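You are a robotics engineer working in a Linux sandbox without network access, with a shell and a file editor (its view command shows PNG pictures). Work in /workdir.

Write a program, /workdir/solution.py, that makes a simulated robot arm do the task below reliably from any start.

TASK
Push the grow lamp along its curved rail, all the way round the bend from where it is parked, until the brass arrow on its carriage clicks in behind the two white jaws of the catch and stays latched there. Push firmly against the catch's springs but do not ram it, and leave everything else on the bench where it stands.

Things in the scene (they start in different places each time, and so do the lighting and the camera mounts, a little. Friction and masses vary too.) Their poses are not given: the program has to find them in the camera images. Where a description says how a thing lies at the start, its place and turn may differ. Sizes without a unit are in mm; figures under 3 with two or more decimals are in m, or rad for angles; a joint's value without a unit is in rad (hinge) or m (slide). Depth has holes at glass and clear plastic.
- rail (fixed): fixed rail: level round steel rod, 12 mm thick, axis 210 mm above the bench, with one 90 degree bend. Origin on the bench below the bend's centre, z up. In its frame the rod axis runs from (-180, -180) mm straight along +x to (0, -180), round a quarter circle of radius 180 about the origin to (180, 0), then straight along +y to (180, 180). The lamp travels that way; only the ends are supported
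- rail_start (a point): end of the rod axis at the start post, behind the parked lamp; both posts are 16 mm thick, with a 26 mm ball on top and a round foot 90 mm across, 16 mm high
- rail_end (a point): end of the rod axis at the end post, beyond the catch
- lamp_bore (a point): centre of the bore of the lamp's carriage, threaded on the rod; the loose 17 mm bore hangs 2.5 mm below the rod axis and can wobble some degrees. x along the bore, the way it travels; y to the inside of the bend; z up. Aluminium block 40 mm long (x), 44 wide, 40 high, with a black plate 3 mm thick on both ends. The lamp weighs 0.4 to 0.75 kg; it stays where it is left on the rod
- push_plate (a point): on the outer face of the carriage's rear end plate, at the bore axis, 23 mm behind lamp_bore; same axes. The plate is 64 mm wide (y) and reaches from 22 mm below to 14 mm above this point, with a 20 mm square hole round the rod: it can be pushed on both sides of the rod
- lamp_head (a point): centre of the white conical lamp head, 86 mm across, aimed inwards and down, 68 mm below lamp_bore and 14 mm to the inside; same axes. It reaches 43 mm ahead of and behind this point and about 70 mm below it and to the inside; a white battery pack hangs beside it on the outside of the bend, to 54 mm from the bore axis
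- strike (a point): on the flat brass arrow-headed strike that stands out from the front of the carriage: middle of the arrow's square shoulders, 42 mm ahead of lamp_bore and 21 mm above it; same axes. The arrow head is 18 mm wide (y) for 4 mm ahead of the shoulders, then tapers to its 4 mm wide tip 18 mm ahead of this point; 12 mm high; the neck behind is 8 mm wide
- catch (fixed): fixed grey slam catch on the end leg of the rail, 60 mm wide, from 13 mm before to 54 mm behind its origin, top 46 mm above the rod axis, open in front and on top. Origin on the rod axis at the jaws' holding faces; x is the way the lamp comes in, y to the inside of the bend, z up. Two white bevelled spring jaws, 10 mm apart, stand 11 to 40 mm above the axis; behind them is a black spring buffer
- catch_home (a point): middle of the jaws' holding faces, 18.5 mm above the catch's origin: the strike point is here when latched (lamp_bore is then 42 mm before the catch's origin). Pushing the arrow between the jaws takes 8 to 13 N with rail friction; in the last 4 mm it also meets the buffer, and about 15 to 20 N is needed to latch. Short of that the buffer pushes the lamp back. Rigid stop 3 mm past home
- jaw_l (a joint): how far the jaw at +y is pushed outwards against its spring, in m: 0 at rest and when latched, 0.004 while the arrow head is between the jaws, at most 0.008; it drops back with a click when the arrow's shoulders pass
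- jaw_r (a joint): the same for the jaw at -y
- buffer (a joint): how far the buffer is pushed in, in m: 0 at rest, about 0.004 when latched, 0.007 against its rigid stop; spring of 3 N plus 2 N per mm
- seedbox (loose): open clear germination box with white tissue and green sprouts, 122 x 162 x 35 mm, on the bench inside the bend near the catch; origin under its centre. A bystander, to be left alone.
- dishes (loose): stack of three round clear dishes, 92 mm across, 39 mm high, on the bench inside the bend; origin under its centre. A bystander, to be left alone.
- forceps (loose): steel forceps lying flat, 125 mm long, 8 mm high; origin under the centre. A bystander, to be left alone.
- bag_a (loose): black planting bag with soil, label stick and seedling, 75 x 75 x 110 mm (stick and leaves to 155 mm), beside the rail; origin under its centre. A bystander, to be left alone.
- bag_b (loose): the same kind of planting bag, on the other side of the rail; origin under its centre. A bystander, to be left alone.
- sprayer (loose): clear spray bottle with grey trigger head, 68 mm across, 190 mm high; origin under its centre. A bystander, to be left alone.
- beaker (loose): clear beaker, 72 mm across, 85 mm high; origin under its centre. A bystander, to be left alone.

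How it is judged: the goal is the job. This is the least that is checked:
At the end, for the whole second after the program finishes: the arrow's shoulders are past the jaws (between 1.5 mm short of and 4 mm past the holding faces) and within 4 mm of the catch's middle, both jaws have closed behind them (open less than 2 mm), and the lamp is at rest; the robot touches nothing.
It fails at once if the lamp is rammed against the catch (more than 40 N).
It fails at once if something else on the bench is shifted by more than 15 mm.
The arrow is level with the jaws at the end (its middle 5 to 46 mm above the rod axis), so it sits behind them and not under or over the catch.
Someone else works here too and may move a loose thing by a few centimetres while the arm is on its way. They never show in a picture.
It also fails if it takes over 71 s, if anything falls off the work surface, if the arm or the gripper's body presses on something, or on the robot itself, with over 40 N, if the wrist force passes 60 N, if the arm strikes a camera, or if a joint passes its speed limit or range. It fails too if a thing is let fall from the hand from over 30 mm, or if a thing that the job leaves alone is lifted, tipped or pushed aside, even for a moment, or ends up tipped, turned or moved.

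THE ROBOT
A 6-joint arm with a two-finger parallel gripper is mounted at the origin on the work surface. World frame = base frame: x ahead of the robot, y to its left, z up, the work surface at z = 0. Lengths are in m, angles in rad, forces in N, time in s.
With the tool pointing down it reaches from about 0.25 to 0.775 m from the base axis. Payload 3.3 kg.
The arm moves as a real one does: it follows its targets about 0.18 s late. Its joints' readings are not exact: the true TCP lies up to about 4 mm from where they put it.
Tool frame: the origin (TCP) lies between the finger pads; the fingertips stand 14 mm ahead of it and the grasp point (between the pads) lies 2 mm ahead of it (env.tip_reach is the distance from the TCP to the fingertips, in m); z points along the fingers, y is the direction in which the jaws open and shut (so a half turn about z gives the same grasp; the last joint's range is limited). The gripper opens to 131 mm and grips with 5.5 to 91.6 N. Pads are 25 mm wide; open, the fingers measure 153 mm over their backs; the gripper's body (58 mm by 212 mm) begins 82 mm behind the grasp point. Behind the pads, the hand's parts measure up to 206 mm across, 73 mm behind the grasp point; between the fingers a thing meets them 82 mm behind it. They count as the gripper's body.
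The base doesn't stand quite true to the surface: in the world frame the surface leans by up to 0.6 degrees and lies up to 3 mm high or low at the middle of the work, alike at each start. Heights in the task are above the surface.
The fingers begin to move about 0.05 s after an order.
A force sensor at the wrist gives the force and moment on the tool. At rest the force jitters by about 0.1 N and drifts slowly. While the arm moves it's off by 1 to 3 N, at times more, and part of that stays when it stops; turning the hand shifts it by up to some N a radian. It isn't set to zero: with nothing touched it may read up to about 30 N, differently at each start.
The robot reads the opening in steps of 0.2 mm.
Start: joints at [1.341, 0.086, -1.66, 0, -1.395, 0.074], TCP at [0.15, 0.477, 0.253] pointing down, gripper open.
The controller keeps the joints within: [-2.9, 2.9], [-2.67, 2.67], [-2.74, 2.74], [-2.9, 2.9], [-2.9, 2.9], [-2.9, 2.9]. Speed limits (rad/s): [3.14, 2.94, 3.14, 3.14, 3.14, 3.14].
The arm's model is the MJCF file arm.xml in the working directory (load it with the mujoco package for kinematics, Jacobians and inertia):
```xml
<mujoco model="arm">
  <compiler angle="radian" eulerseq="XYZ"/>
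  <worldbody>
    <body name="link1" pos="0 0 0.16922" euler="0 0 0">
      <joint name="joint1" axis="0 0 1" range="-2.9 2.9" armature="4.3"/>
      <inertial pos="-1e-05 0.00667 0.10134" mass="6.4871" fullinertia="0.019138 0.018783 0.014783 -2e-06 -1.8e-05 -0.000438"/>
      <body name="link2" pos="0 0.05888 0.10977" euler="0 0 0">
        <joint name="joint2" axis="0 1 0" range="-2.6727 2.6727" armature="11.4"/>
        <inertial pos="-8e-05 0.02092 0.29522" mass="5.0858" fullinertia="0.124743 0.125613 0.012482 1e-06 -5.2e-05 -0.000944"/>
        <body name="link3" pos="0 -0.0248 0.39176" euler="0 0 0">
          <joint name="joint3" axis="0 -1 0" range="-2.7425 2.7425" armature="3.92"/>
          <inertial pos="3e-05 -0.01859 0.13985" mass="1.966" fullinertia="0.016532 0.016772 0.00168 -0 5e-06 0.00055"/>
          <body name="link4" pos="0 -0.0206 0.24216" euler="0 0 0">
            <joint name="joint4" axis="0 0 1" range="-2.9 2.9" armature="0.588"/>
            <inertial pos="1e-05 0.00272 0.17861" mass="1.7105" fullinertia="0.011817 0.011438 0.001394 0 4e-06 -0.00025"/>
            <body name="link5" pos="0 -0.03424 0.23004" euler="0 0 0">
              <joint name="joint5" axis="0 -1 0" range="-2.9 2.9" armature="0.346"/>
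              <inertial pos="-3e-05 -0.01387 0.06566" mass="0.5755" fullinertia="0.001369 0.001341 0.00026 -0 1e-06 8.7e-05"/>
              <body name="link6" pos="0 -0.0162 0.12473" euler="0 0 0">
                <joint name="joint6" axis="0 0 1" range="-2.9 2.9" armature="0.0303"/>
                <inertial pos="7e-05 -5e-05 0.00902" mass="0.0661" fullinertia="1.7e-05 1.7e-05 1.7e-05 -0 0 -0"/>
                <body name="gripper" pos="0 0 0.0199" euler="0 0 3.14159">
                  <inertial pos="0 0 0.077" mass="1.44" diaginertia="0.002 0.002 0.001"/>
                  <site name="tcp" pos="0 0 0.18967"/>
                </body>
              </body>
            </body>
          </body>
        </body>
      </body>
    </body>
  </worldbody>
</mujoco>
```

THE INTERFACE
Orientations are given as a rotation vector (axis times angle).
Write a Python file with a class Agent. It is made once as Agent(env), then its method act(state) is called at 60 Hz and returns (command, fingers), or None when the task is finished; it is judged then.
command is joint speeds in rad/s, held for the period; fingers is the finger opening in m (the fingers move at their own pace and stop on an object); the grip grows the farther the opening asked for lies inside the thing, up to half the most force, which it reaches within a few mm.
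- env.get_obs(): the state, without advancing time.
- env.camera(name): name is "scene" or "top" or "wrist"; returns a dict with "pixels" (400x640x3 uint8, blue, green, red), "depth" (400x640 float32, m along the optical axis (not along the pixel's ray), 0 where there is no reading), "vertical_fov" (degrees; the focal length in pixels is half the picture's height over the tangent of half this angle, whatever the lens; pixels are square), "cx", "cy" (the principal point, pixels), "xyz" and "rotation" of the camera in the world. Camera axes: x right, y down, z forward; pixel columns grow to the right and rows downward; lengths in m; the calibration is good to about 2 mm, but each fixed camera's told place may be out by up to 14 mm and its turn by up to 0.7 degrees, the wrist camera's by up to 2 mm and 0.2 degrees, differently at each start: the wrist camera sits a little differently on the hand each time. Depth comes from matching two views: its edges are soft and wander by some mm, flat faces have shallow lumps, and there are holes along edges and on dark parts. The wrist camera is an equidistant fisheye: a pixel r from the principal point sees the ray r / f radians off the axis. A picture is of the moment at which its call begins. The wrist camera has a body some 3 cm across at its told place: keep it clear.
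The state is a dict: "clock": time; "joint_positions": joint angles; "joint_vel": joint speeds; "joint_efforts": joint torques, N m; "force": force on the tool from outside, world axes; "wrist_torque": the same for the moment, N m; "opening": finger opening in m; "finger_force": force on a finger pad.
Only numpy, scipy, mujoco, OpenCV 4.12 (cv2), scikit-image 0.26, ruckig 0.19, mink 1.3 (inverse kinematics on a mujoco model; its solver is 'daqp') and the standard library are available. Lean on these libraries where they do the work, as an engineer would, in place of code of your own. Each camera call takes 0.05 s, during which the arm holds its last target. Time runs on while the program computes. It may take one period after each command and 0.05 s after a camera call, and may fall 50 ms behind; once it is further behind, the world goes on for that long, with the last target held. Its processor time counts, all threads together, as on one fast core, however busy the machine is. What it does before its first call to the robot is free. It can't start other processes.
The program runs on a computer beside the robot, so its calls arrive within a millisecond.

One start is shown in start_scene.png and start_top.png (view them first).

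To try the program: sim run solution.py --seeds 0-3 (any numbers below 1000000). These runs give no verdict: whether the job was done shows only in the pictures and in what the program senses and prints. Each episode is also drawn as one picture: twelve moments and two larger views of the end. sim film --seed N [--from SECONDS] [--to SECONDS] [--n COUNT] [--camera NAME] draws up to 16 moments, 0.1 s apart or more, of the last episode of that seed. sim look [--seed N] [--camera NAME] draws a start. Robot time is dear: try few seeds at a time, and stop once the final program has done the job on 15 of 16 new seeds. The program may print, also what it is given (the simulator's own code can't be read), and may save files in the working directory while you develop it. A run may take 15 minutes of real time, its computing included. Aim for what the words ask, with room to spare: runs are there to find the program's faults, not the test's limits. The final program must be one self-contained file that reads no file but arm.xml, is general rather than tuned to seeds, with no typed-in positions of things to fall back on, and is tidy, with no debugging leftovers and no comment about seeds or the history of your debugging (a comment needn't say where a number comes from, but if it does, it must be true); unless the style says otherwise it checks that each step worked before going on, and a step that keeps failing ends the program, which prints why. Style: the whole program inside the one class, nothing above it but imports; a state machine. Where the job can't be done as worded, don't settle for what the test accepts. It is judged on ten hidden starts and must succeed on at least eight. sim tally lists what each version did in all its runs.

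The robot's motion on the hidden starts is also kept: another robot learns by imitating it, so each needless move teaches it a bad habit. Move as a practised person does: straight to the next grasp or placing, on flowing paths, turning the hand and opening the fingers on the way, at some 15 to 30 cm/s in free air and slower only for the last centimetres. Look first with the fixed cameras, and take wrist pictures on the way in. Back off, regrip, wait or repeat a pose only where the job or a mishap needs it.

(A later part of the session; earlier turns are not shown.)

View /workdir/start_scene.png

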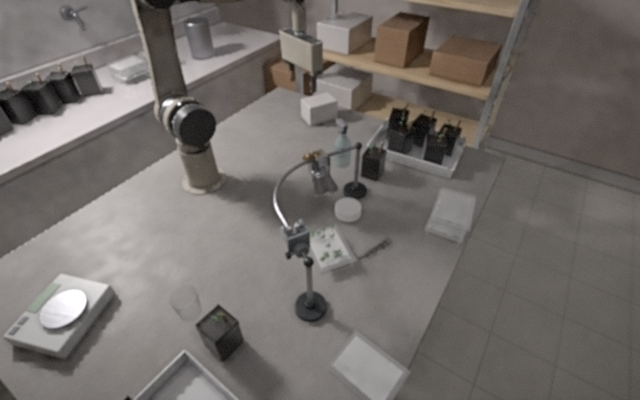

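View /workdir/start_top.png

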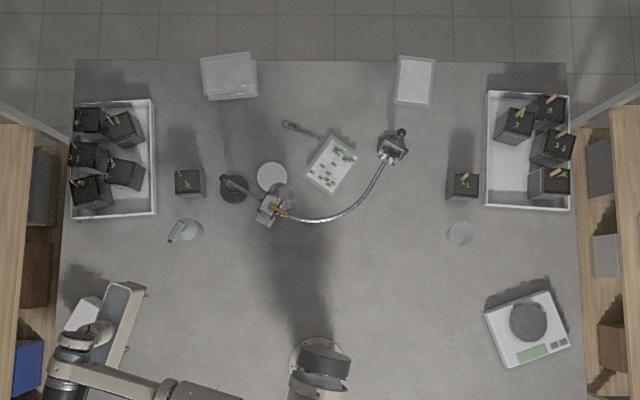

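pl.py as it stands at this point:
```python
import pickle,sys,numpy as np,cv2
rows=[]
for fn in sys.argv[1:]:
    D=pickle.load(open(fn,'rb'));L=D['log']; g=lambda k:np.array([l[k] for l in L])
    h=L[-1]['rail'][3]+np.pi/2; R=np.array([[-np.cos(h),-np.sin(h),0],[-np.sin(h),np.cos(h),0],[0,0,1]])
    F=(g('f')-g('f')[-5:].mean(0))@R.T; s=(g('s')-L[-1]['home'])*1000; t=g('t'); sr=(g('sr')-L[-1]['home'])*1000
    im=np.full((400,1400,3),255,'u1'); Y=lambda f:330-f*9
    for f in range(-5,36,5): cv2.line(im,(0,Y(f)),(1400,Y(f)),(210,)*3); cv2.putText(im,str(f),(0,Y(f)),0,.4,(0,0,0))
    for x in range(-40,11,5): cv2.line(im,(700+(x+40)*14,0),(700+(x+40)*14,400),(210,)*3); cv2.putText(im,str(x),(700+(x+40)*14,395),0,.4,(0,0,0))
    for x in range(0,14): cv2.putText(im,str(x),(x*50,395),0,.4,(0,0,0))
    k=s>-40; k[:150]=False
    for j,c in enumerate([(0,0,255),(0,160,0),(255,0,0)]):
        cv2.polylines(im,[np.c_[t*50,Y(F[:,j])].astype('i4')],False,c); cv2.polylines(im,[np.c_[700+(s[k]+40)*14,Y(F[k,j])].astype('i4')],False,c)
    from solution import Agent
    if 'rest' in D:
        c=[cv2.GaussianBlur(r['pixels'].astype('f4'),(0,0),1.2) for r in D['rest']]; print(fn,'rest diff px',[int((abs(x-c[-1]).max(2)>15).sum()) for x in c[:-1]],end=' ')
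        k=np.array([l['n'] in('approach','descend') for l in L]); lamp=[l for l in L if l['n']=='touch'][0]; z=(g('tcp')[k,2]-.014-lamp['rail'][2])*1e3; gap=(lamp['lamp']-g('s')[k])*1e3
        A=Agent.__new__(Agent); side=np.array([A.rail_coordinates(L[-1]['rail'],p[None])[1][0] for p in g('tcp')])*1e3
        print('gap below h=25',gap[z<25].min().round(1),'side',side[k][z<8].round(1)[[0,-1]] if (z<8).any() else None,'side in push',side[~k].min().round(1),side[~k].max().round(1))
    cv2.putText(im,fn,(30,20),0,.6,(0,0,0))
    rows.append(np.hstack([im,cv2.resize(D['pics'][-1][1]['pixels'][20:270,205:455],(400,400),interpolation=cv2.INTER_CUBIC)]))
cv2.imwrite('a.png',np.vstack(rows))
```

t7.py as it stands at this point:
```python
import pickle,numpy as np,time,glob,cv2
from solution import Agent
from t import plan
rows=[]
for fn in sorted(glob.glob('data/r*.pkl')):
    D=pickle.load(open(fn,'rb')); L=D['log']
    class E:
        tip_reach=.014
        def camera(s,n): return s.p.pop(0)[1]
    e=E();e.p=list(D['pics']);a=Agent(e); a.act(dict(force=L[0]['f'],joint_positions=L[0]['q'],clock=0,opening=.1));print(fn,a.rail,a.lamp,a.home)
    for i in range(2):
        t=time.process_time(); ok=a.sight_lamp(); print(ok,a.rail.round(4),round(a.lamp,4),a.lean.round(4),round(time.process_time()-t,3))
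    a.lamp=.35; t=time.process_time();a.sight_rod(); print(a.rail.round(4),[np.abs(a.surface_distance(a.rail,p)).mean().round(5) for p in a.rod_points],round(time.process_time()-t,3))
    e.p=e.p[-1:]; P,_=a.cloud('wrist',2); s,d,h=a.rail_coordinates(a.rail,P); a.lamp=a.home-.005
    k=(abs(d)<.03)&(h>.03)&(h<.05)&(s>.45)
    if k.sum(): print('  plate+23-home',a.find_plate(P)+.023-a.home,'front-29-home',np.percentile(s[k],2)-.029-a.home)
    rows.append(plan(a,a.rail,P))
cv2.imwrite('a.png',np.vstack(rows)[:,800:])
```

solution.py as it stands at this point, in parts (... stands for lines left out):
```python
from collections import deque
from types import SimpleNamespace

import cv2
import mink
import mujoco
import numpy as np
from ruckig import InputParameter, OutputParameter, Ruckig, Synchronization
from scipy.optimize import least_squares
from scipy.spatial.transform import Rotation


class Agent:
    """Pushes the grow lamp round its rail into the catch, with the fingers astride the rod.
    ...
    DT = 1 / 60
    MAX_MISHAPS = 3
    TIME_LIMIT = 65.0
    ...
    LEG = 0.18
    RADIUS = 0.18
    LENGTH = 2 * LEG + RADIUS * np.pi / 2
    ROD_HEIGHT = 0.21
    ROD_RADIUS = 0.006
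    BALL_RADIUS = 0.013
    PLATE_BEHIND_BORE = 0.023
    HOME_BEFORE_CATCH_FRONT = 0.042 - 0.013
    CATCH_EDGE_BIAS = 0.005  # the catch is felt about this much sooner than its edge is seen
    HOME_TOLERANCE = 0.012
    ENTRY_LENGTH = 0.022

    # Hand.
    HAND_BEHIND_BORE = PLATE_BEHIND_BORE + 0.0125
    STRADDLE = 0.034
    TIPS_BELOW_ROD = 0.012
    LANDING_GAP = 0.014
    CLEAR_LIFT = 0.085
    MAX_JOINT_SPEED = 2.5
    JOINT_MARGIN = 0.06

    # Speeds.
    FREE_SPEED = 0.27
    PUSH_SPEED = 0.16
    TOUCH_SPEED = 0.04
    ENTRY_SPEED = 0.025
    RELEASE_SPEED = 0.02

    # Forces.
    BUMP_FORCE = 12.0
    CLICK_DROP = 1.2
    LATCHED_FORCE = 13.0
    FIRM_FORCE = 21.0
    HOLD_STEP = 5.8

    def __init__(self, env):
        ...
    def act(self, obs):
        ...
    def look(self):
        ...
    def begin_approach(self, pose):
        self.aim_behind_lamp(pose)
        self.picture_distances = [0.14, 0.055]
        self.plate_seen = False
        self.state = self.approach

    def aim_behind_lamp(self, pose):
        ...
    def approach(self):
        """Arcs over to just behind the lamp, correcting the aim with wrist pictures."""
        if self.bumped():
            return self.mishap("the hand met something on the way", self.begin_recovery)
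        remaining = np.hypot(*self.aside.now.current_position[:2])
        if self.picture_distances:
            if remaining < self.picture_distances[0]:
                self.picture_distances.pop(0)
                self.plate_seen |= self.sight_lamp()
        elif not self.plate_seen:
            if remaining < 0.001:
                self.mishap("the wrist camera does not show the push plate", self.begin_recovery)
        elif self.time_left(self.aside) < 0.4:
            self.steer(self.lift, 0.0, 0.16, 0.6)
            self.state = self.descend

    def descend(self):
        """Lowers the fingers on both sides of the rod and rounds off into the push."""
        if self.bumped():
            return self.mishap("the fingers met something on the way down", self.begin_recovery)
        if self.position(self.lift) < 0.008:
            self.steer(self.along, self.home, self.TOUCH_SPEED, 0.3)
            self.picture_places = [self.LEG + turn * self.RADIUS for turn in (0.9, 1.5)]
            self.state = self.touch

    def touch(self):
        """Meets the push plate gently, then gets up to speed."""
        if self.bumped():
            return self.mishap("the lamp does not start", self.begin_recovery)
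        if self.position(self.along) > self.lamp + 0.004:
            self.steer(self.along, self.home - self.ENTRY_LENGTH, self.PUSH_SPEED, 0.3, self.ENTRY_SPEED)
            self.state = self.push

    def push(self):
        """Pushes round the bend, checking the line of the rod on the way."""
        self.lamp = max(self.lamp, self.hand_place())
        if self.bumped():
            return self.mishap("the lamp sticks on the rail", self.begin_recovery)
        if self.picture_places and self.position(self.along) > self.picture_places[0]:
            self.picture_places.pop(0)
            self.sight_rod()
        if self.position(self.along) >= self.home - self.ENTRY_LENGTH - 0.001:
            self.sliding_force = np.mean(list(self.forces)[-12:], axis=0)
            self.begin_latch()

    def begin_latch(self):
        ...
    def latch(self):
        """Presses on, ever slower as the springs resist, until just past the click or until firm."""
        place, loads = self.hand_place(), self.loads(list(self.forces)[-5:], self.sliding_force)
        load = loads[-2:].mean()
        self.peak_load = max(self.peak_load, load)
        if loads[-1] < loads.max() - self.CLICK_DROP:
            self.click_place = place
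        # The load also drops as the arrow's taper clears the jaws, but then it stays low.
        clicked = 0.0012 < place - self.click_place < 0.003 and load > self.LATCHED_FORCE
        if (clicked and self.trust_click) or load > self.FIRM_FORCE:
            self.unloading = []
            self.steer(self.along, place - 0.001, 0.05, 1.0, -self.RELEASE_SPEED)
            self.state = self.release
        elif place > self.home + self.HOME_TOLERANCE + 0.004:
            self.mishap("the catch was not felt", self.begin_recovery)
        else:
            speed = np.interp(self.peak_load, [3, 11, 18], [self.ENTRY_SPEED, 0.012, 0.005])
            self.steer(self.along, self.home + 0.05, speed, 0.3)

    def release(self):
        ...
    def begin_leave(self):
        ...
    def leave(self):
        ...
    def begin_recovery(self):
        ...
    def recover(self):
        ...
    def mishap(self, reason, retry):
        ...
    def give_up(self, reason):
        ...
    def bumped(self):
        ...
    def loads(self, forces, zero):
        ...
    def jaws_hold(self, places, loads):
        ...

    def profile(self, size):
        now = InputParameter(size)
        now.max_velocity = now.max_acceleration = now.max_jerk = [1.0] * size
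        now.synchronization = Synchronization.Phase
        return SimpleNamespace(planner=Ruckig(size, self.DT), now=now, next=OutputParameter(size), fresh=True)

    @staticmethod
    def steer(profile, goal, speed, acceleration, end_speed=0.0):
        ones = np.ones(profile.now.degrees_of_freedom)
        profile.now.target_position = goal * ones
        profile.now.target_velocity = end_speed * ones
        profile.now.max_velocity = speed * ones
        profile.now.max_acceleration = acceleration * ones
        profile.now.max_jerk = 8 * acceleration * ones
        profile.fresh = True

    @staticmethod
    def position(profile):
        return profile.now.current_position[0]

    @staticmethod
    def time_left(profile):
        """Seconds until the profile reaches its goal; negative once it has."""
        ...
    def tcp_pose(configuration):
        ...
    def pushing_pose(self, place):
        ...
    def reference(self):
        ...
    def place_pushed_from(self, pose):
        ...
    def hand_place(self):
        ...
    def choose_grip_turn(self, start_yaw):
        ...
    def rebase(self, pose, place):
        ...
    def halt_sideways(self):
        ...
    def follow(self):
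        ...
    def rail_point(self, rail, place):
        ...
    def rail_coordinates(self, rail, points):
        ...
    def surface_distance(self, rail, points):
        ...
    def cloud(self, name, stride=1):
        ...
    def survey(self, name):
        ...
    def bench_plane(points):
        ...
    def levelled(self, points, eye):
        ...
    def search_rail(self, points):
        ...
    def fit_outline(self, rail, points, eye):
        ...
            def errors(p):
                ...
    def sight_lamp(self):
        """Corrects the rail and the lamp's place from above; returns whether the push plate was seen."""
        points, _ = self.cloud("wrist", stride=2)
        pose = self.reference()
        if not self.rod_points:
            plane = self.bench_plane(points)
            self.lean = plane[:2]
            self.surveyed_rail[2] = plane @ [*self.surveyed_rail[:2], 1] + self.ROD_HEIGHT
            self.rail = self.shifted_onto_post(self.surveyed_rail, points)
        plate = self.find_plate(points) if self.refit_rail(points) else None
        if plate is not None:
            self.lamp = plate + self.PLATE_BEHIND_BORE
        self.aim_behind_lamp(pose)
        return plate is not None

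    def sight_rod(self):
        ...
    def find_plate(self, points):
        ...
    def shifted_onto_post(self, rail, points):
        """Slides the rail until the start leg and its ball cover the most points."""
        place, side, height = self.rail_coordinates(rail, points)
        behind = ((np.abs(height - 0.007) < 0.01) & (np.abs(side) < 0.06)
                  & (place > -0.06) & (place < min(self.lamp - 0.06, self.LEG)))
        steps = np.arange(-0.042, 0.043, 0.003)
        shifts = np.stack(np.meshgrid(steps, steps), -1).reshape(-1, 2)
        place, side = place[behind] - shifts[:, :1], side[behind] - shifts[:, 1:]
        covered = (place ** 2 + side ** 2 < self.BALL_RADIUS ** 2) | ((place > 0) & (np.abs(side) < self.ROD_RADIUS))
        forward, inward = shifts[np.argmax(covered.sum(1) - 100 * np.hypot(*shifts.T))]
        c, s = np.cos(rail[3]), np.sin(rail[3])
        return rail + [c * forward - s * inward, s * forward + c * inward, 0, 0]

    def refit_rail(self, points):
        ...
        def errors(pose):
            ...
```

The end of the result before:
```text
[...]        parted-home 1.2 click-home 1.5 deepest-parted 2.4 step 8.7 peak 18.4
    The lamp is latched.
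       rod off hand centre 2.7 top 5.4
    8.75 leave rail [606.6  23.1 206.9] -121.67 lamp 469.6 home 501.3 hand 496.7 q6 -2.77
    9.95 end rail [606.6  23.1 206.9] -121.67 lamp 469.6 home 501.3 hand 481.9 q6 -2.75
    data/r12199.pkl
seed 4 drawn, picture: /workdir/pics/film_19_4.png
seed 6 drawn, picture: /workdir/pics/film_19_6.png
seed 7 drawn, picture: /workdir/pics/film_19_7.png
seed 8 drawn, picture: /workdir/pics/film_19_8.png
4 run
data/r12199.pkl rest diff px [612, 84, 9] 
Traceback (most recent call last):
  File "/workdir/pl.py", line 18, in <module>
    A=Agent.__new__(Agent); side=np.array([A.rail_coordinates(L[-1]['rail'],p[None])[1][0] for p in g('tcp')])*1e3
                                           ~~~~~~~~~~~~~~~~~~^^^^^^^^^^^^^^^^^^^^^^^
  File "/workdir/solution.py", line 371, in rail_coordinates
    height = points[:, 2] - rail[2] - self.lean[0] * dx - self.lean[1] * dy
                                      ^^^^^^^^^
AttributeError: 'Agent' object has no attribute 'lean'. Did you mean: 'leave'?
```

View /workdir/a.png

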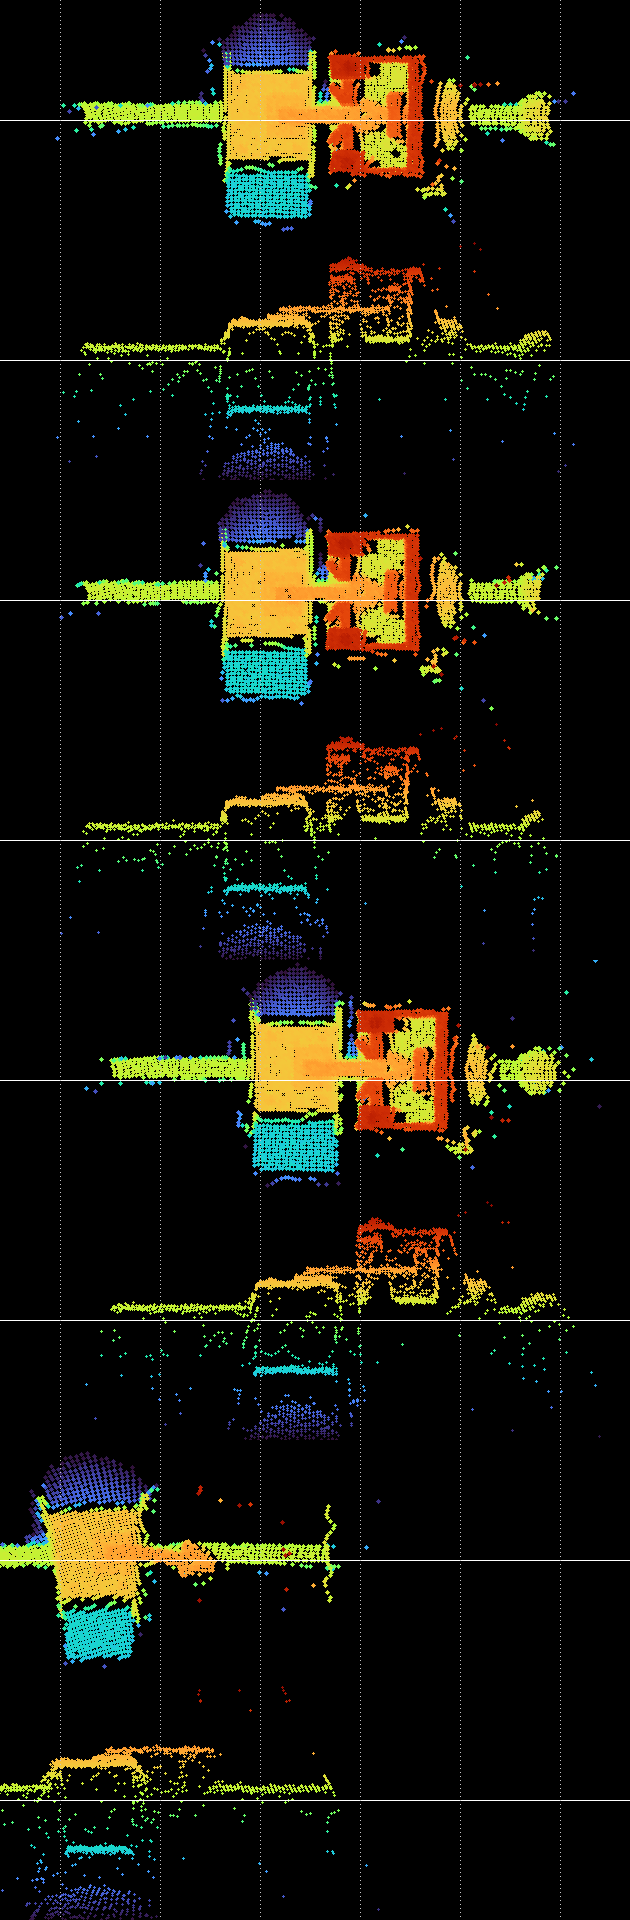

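```bash
cd /workdir; sed -i 's/A=Agent.__new__(Agent);/A=Agent.__new__(Agent); A.lean=np.zeros(2);/' pl.py
python3 - <<'E'
s=open('pl.py').read()
s=s.replace("    cv2.putText(im,fn","    v=np.linalg.norm(np.diff(g('tcp')[:,:3],axis=0),axis=1)/np.diff(t); cv2.polylines(im,[np.c_[t[1:]*50,Y(v*100)].astype('i4')],False,(0,0,0))\n    cv2.putText(im,fn")
open('pl.py','w').write(s)
E
python3 pl.py data/r*.pkl
python3 - <<'E'
import pickle,glob,cv2,numpy as np
rows=[]
for fn in sorted(glob.glob('data/r*.pkl'))[:2]:
    D=pickle.load(open(fn,'rb')); c=[cv2.GaussianBlur(r['pixels'].astype('f4'),(0,0),1.2) for r in D['rest']]
    print([((r['xyz']-D['rest'][-1]['xyz'])*1e3).round(2) for r in D['rest']])
    rows.append(np.hstack([c[-1]]+[128+3*(x-c[-1]) for x in c[:2]]).clip(0,255))
cv2.imwrite('b.png',np.vstack(rows))
E
```

View /workdir/a.png

View /workdir/b.png

```text
data/r12199.pkl rest diff px [612, 84, 9] gap below h=25 13.9 side None side in push -4.8 0.5
data/r14062.pkl rest diff px [515, 58, 0] gap below h=25 14.4 side None side in push -3.6 1.2
data/r14713.pkl rest diff px [351, 33, 0] gap below h=25 13.6 side None side in push -2.4 1.1
data/r15470.pkl rest diff px [446, 29, 2] gap below h=25 13.7 side None side in push -3.4 1.3
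[array([-0.2 ,  0.03, -0.84]), array([-0.08,  0.01, -0.25]), array([-0.02,  0.  , -0.06]), array([0., 0., 0.])]
[array([-0.21,  0.08, -0.87]), array([-0.09,  0.03, -0.26]), array([-0.02,  0.01, -0.06]), array([0., 0., 0.])]
[ WARN:0@0.086] global loadsave.cpp:1063 imwrite_ Unsupported depth image for selected encoder is fallbacked to CV_8U.
```

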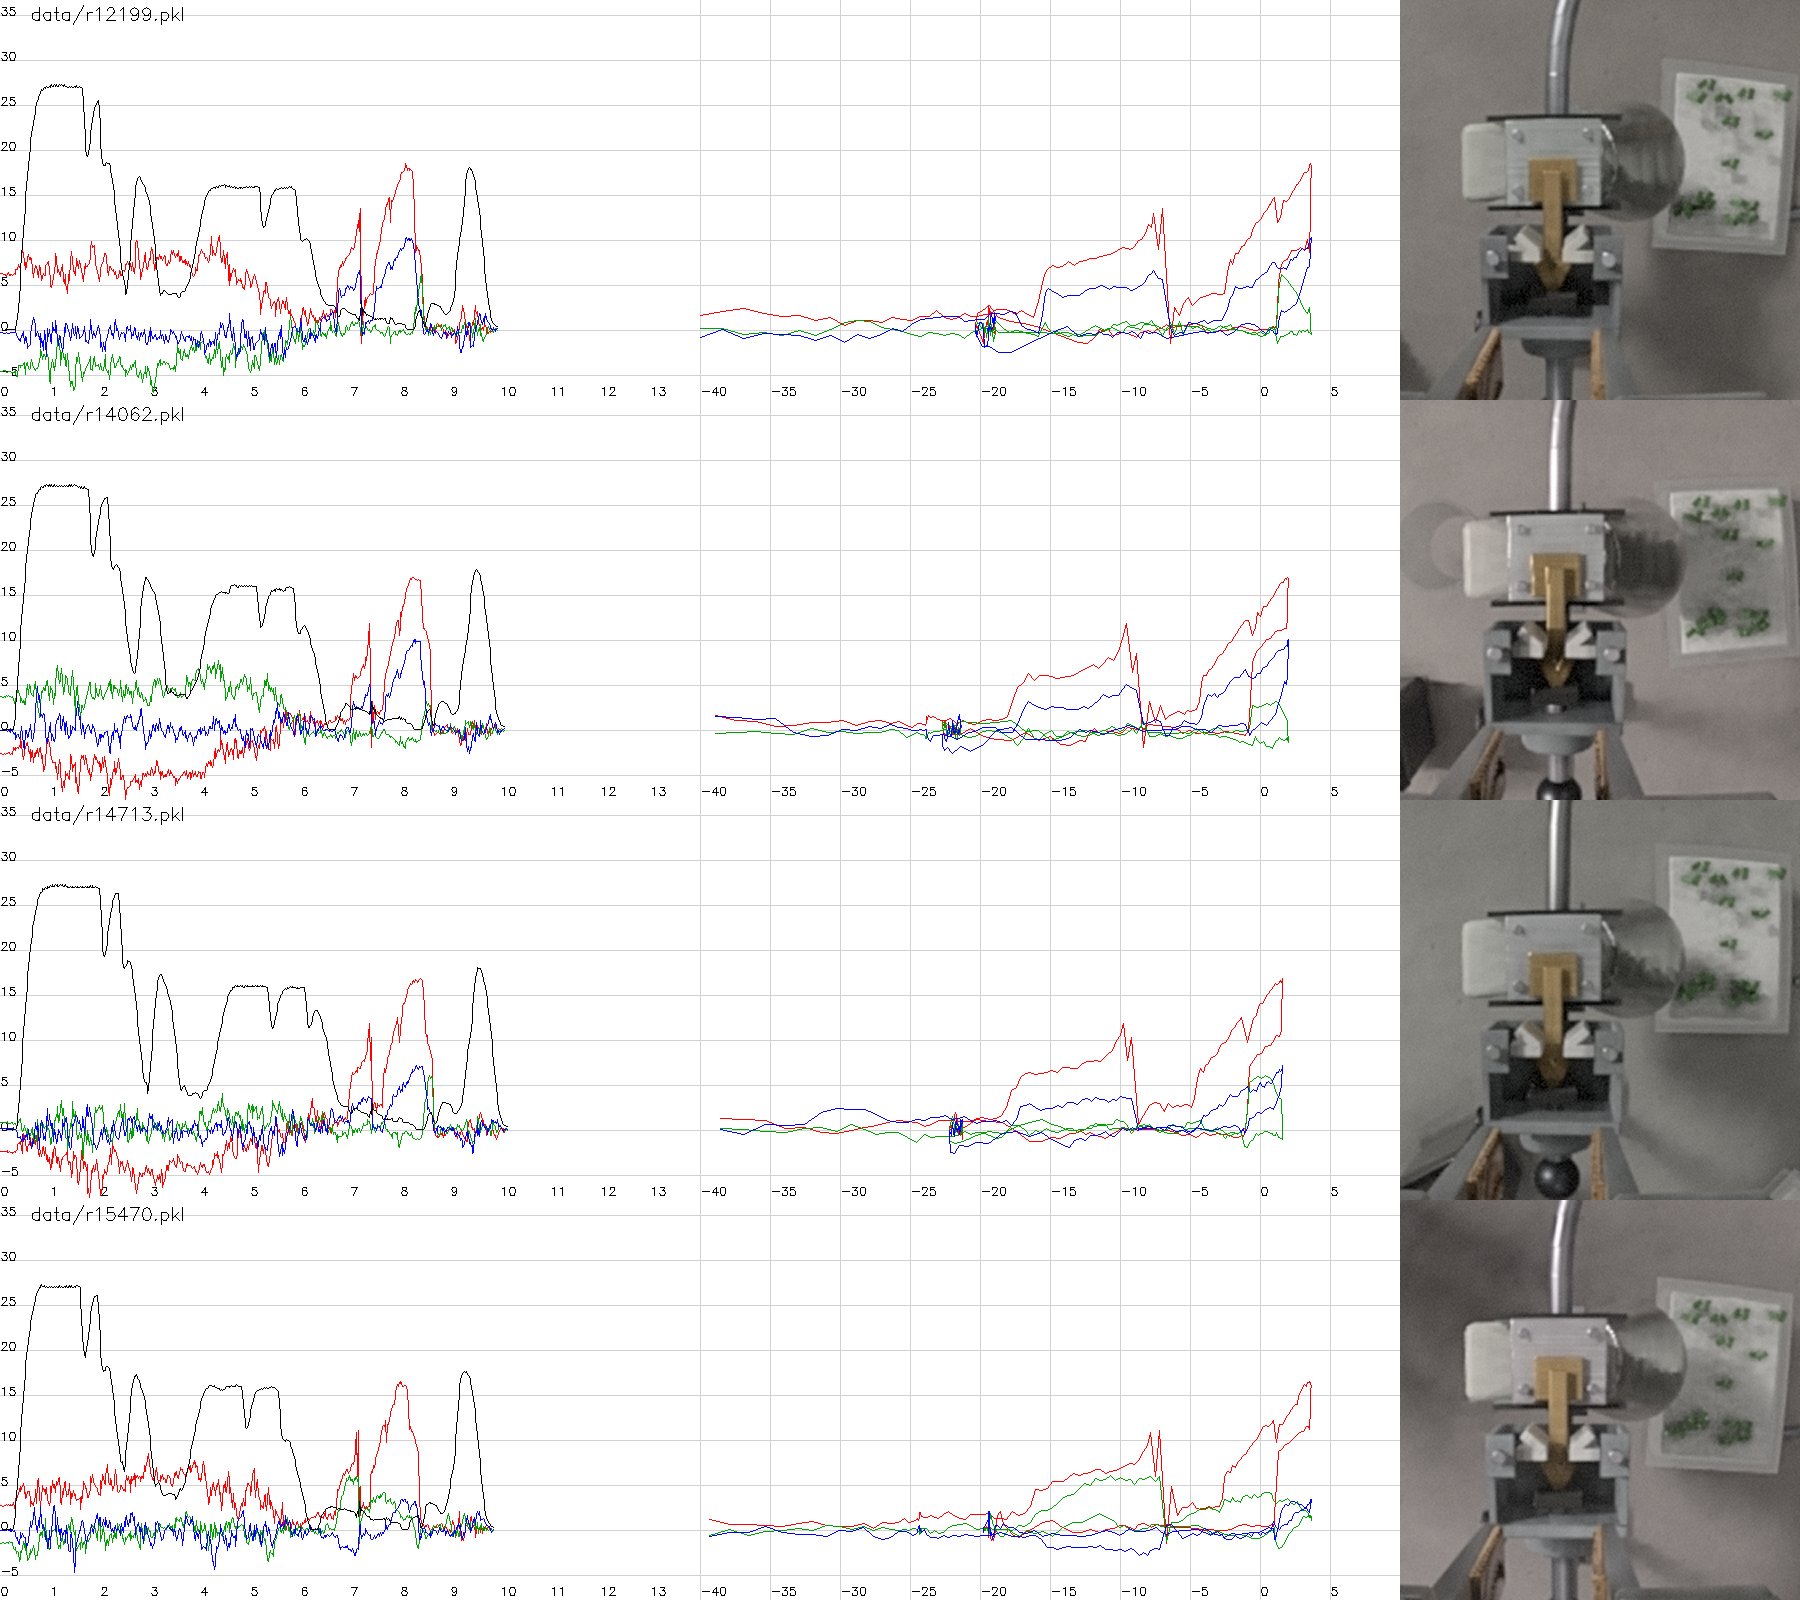

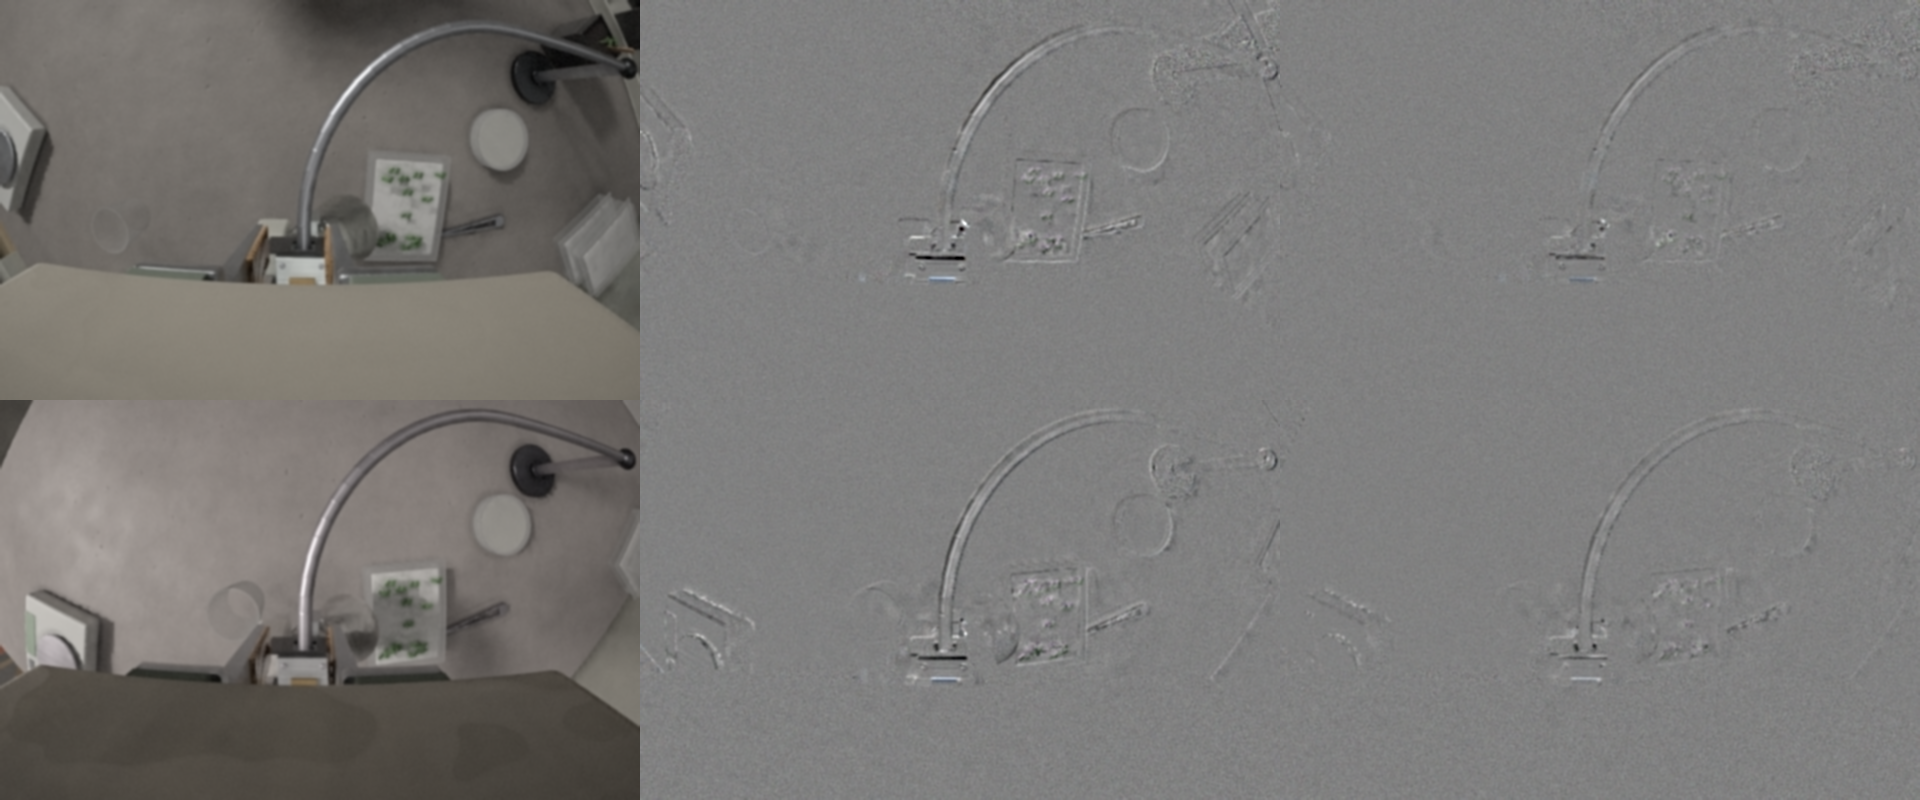

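```bash
cd /workdir; python3 - <<'E'
s=open('solution.py').read()
def rep(a,b):
    global s
    assert s.count(a)==1,a
    s=s.replace(a,b)
rep("from ruckig import InputParameter","from ruckig import ControlInterface, InputParameter")
rep('''        profile.now.target_position = goal * ones
''','''        profile.now.control_interface = ControlInterface.Position
        profile.now.target_position = goal * ones
''')
rep('''    @staticmethod
    def position(profile):''','''    def cruise(self, speed):
        """Lets the hand run along the rail at this speed."""
        self.steer(self.along, 0.0, self.FREE_SPEED, 0.4, speed)
        self.along.now.control_interface = ControlInterface.Velocity

    @staticmethod
    def position(profile):''')
rep("self.steer(self.along, self.home, self.TOUCH_SPEED, 0.3)","self.cruise(self.TOUCH_SPEED)")
rep("            self.steer(self.along, self.home - self.ENTRY_LENGTH, self.PUSH_SPEED, 0.3, self.ENTRY_SPEED)\n","")
rep('''        if self.position(self.along) >= self.home - self.ENTRY_LENGTH - 0.001:
''','''        remaining = self.home - self.ENTRY_LENGTH - self.position(self.along)
        self.cruise(min(self.PUSH_SPEED, np.sqrt(self.ENTRY_SPEED ** 2 + 2 * self.BRAKING * max(remaining - 0.004, 0))))
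        if remaining < 0:
''')
rep('''            speed = np.interp(self.peak_load, [3, 11, 18], [self.ENTRY_SPEED, 0.012, 0.005])
            self.steer(self.along, self.home + 0.05, speed, 0.3)
''','''            self.cruise(np.interp(self.peak_load, [3, 11, 18], [self.ENTRY_SPEED, 0.012, 0.005]))
''')
rep("    RELEASE_SPEED = 0.02\n","    RELEASE_SPEED = 0.02\n    BRAKING = 0.2\n")
rep("ENTRY_LENGTH = 0.022","ENTRY_LENGTH = 0.02")
rep("[0.14, 0.055]","[0.16, 0.075]")
rep("self.time_left(self.aside) < 0.4:","self.time_left(self.aside) < 0.55:")
rep('''            self.rail = self.shifted_onto_post(self.surveyed_rail, points)
''','''            self.rail = self.surveyed_rail.copy()
        if self.lamp < self.LEG:
            self.rail = self.shifted_onto_post(self.rail, points)
''')
rep('''        covered = (place ** 2 + side ** 2 < self.BALL_RADIUS ** 2) | ((place > 0) & (np.abs(side) < self.ROD_RADIUS))
        forward, inward = shifts[np.argmax(covered.sum(1) - 100 * np.hypot(*shifts.T))]
''','''        on_ball = place ** 2 + side ** 2 < self.BALL_RADIUS ** 2
        on_rod = (place > 0) & (np.abs(side) < self.ROD_RADIUS)
        best = np.argmax((on_ball | on_rod).sum(1) - 100 * np.hypot(*shifts.T))
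        ball_seen = np.count_nonzero(on_ball[best] & (np.abs(side[best]) > self.ROD_RADIUS + 0.002)) >= 8
        forward, inward = shifts[best] * [ball_seen, 1]
''')
open('solution.py','w').write(s)
E
cat > kin.py <<'E'
import pickle,numpy as np,mink,glob
from collections import deque
from scipy.spatial.transform import Rotation as Ro
from solution import Agent
D=pickle.load(open('data/s0.pkl','rb')); W=D['wrist']
class E: tip_reach=.014
def T(a):
    f=a.measured.get_transform_frame_to_world('tcp','site'); return f.rotation().as_matrix(),f.translation()
a=Agent(E()); a.measured.update(D['st']['joint_positions']); R0,p0=T(a); Rc=R0.T@Ro.from_rotvec(W['rotation']).as_matrix(); pc=R0.T@(W['xyz']-p0)
def proj(a,P):
    R,p=T(a); v=(R@Rc).T@(P-p-R@pc); th=np.arctan2(np.hypot(*v[:2]),v[2]); return v[:2]/np.hypot(*v[:2])*th*325+[318,199]
class A(Agent):
    def survey(s,n): return s.truth
    def sight_lamp(s):
        o=[proj(s,np.r_[s.rail_point(s.rail,x)[0],.21]) for x in(0.,s.lamp-.023)]
        s.seen.append([bool(15<u<625 and 15<v<(262 if abs(u-335)>70 else 222)) for u,v in o]); return True
    def sight_rod(s): pass
rng=np.random.default_rng(0); bad=0; out=[]
for i in range(150):
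    a=A(E()); yaw=np.radians(rng.uniform(-165,-105)); a.truth=(np.array([rng.uniform(.53,.68),rng.uniform(-.13,.13),.21,yaw]),rng.uniform(.105,.165),rng.uniform(.5,.535)); a.seen=[]
    q=D['st']['joint_positions'].copy(); qt=q.copy(); h=deque([q.copy()]*18,18); m6=0; vm=0; gap=1; err=0; vs=[]
    for k in range(900):
        r=a.act(dict(force=np.zeros(3),joint_positions=q,clock=k/60,opening=.1)); qt=qt+r[0]/60; h.append(qt); q=np.mean(h,0); m6=max(m6,abs(qt[5])); vm=max(vm,abs(r[0]).max())
        if a.state in(a.descend,a.approach) and a.tcp_pose(a.measured)[2]-.014-.21<.027 and k>30: gap=min(gap,a.lamp-a.hand_place())
        if a.state not in(a.approach,): err=max(err,np.linalg.norm(a.tcp_pose(a.target)[:3]-a.reference()[:3]))
        if a.state==a.latch: break
    S=np.array(a.seen); out.append((m6,vm,gap,err,a.along.now.current_velocity[0],np.cos(a.grip_turn)))
    if not S.any(0).all() or m6>2.86 or (np.cos(a.grip_turn)>0 and i<60): print(a.truth[0].round(2),np.degrees(yaw).round(),round(a.truth[1],3),'fwd' if np.cos(a.grip_turn)>0 else 'rear',a.seen,round(m6,2),round(vm,2))
out=np.array(out); print(out.min(0).round(4),out.max(0).round(4),(out[:,5]>0).mean())
E
OMP_NUM_THREADS=1 python3 kin.py;  OMP_NUM_THREADS=1 python3 t7.py
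```

```text
[ 0.57 -0.12  0.21 -2.21] -127.0 0.106 fwd [[False, False], [True, True]] 2.46 1.29
[ 0.62  0.06  0.21 -1.92] -110.0 0.138 fwd [[False, False], [True, True]] 2.4 1.48
[ 0.53  0.09  0.21 -2.03] -116.0 0.107 rear [[True, False], [True, False]] 2.76 1.34
[ 0.59 -0.09  0.21 -2.16] -124.0 0.148 fwd [[True, False], [True, True]] 2.38 1.27
[ 0.56  0.03  0.21 -1.95] -112.0 0.11 fwd [[False, False], [True, True]] 2.47 1.66
[ 0.6   0.01  0.21 -2.09] -120.0 0.152 fwd [[False, False], [True, True]] 2.48 1.43
[ 0.68 -0.13  0.21 -1.91] -109.0 0.157 fwd [[True, False], [True, True]] 1.98 1.21
[ 0.55  0.12  0.21 -1.88] -108.0 0.158 fwd [[False, True], [True, True]] 2.5 2.06
[ 0.54  0.08  0.21 -1.93] -110.0 0.13 fwd [[False, True], [True, True]] 2.54 2.06
[ 0.67 -0.1   0.21 -2.14] -123.0 0.157 fwd [[True, False], [True, True]] 2.32 1.21
[ 0.57 -0.09  0.21 -1.98] -113.0 0.145 fwd [[False, False], [True, True]] 2.19 1.3
[ 0.55 -0.11  0.21 -1.92] -110.0 0.109 fwd [[False, False], [True, True]] 2.16 1.31
[ 0.6  -0.09  0.21 -2.22] -127.0 0.145 fwd [[False, False], [True, True]] 2.46 1.26
[ 0.6   0.    0.21 -2.14] -122.0 0.152 rear [[True, False], [True, False]] 2.79 1.27
[ 0.66 -0.09  0.21 -2.1 ] -120.0 0.147 fwd [[True, False], [True, True]] 2.29 1.22
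[ 0.66 -0.02  0.21 -1.85] -106.0 0.164 fwd [[True, False], [True, True]] 2.11 1.23
[ 0.61  0.08  0.21 -2.01] -115.0 0.165 rear [[True, False], [True, False]] 2.78 1.26
[ 0.64  0.09  0.21 -2.79] -160.0 0.158 rear [[False, True], [False, True]] 1.78 1.22
[ 0.6   0.09  0.21 -1.98] -113.0 0.136 rear [[True, False], [True, False]] 2.82 1.27
[ 0.6   0.06  0.21 -2.05] -118.0 0.139 rear [[True, False], [True, False]] 2.79 1.27
[ 1.6533  1.1756  0.0133  0.      0.025  -1.    ] [2.8283e+00 2.0621e+00 1.4200e-02 1.0000e-04 2.5000e-02 1.0000e+00] 0.2866666666666667
data/r12199.pkl [ 0.61494451  0.01508058  0.21       -2.1290802 ] 0.11707398181084218 0.5013242188122996
True [ 0.6029  0.0211  0.2058 -2.1294] 0.1159 [-0.0118 -0.0001] 0.02
True [ 0.6032  0.0218  0.2059 -2.1291] 0.1155 [-0.0118 -0.0001] 0.015
[ 0.6049  0.022   0.2064 -2.125 ] [np.float64(0.00065), np.float64(0.00059), np.float64(0.00065)] 0.012
  plate+23-home 0.0035901715948138957 front-29-home 0.004953514852183094
data/r14062.pkl [ 0.54808672 -0.07988091  0.21       -2.45429337] 0.14905622873254 0.513705230823057
True [ 0.5443 -0.0871  0.2066 -2.4551] 0.1468 [-0.0145  0.0019] 0.023
True [ 0.5449 -0.0866  0.2071 -2.4548] 0.1464 [-0.0145  0.0019] 0.017
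[ 0.5452 -0.0866  0.2076 -2.4546] [np.float64(0.00079), np.float64(0.00057), np.float64(0.00083)] 0.01
  plate+23-home 0.0011050069277791508 front-29-home 0.0020942109531739694
data/r14713.pkl [ 0.63236731 -0.03975043  0.21       -2.56783241] 0.15619688793308079 0.52476678768593
True [ 0.635  -0.0402  0.2058 -2.5688] 0.1538 [-0.0138  0.0005] 0.019
True [ 0.6355 -0.0396  0.2062 -2.5686] 0.1534 [-0.0138  0.0005] 0.015
[ 0.6353 -0.0394  0.2064 -2.5696] [np.float64(0.0008), np.float64(0.0006), np.float64(0.00093)] 0.011
  plate+23-home 0.0010380383665170578 front-29-home 0.0019602072144617733
data/r15470.pkl [ 0.58981279  0.11100452  0.21       -2.70000035] 0.15971257846031986 0.5024835884145262
True [ 0.5822  0.1114  0.2041 -2.7   ] 0.1585 [-0.0128  0.0017] 0.019
True [ 0.5821  0.1116  0.2045 -2.6996] 0.1577 [-0.0128  0.0017] 0.018
[ 0.5838  0.1113  0.2048 -2.6964] [np.float64(0.00067), np.float64(0.00067), np.float64(0.00078)] 0.01
  plate+23-home 0.0017641029294968025 front-29-home 0.0020086019025615798
```

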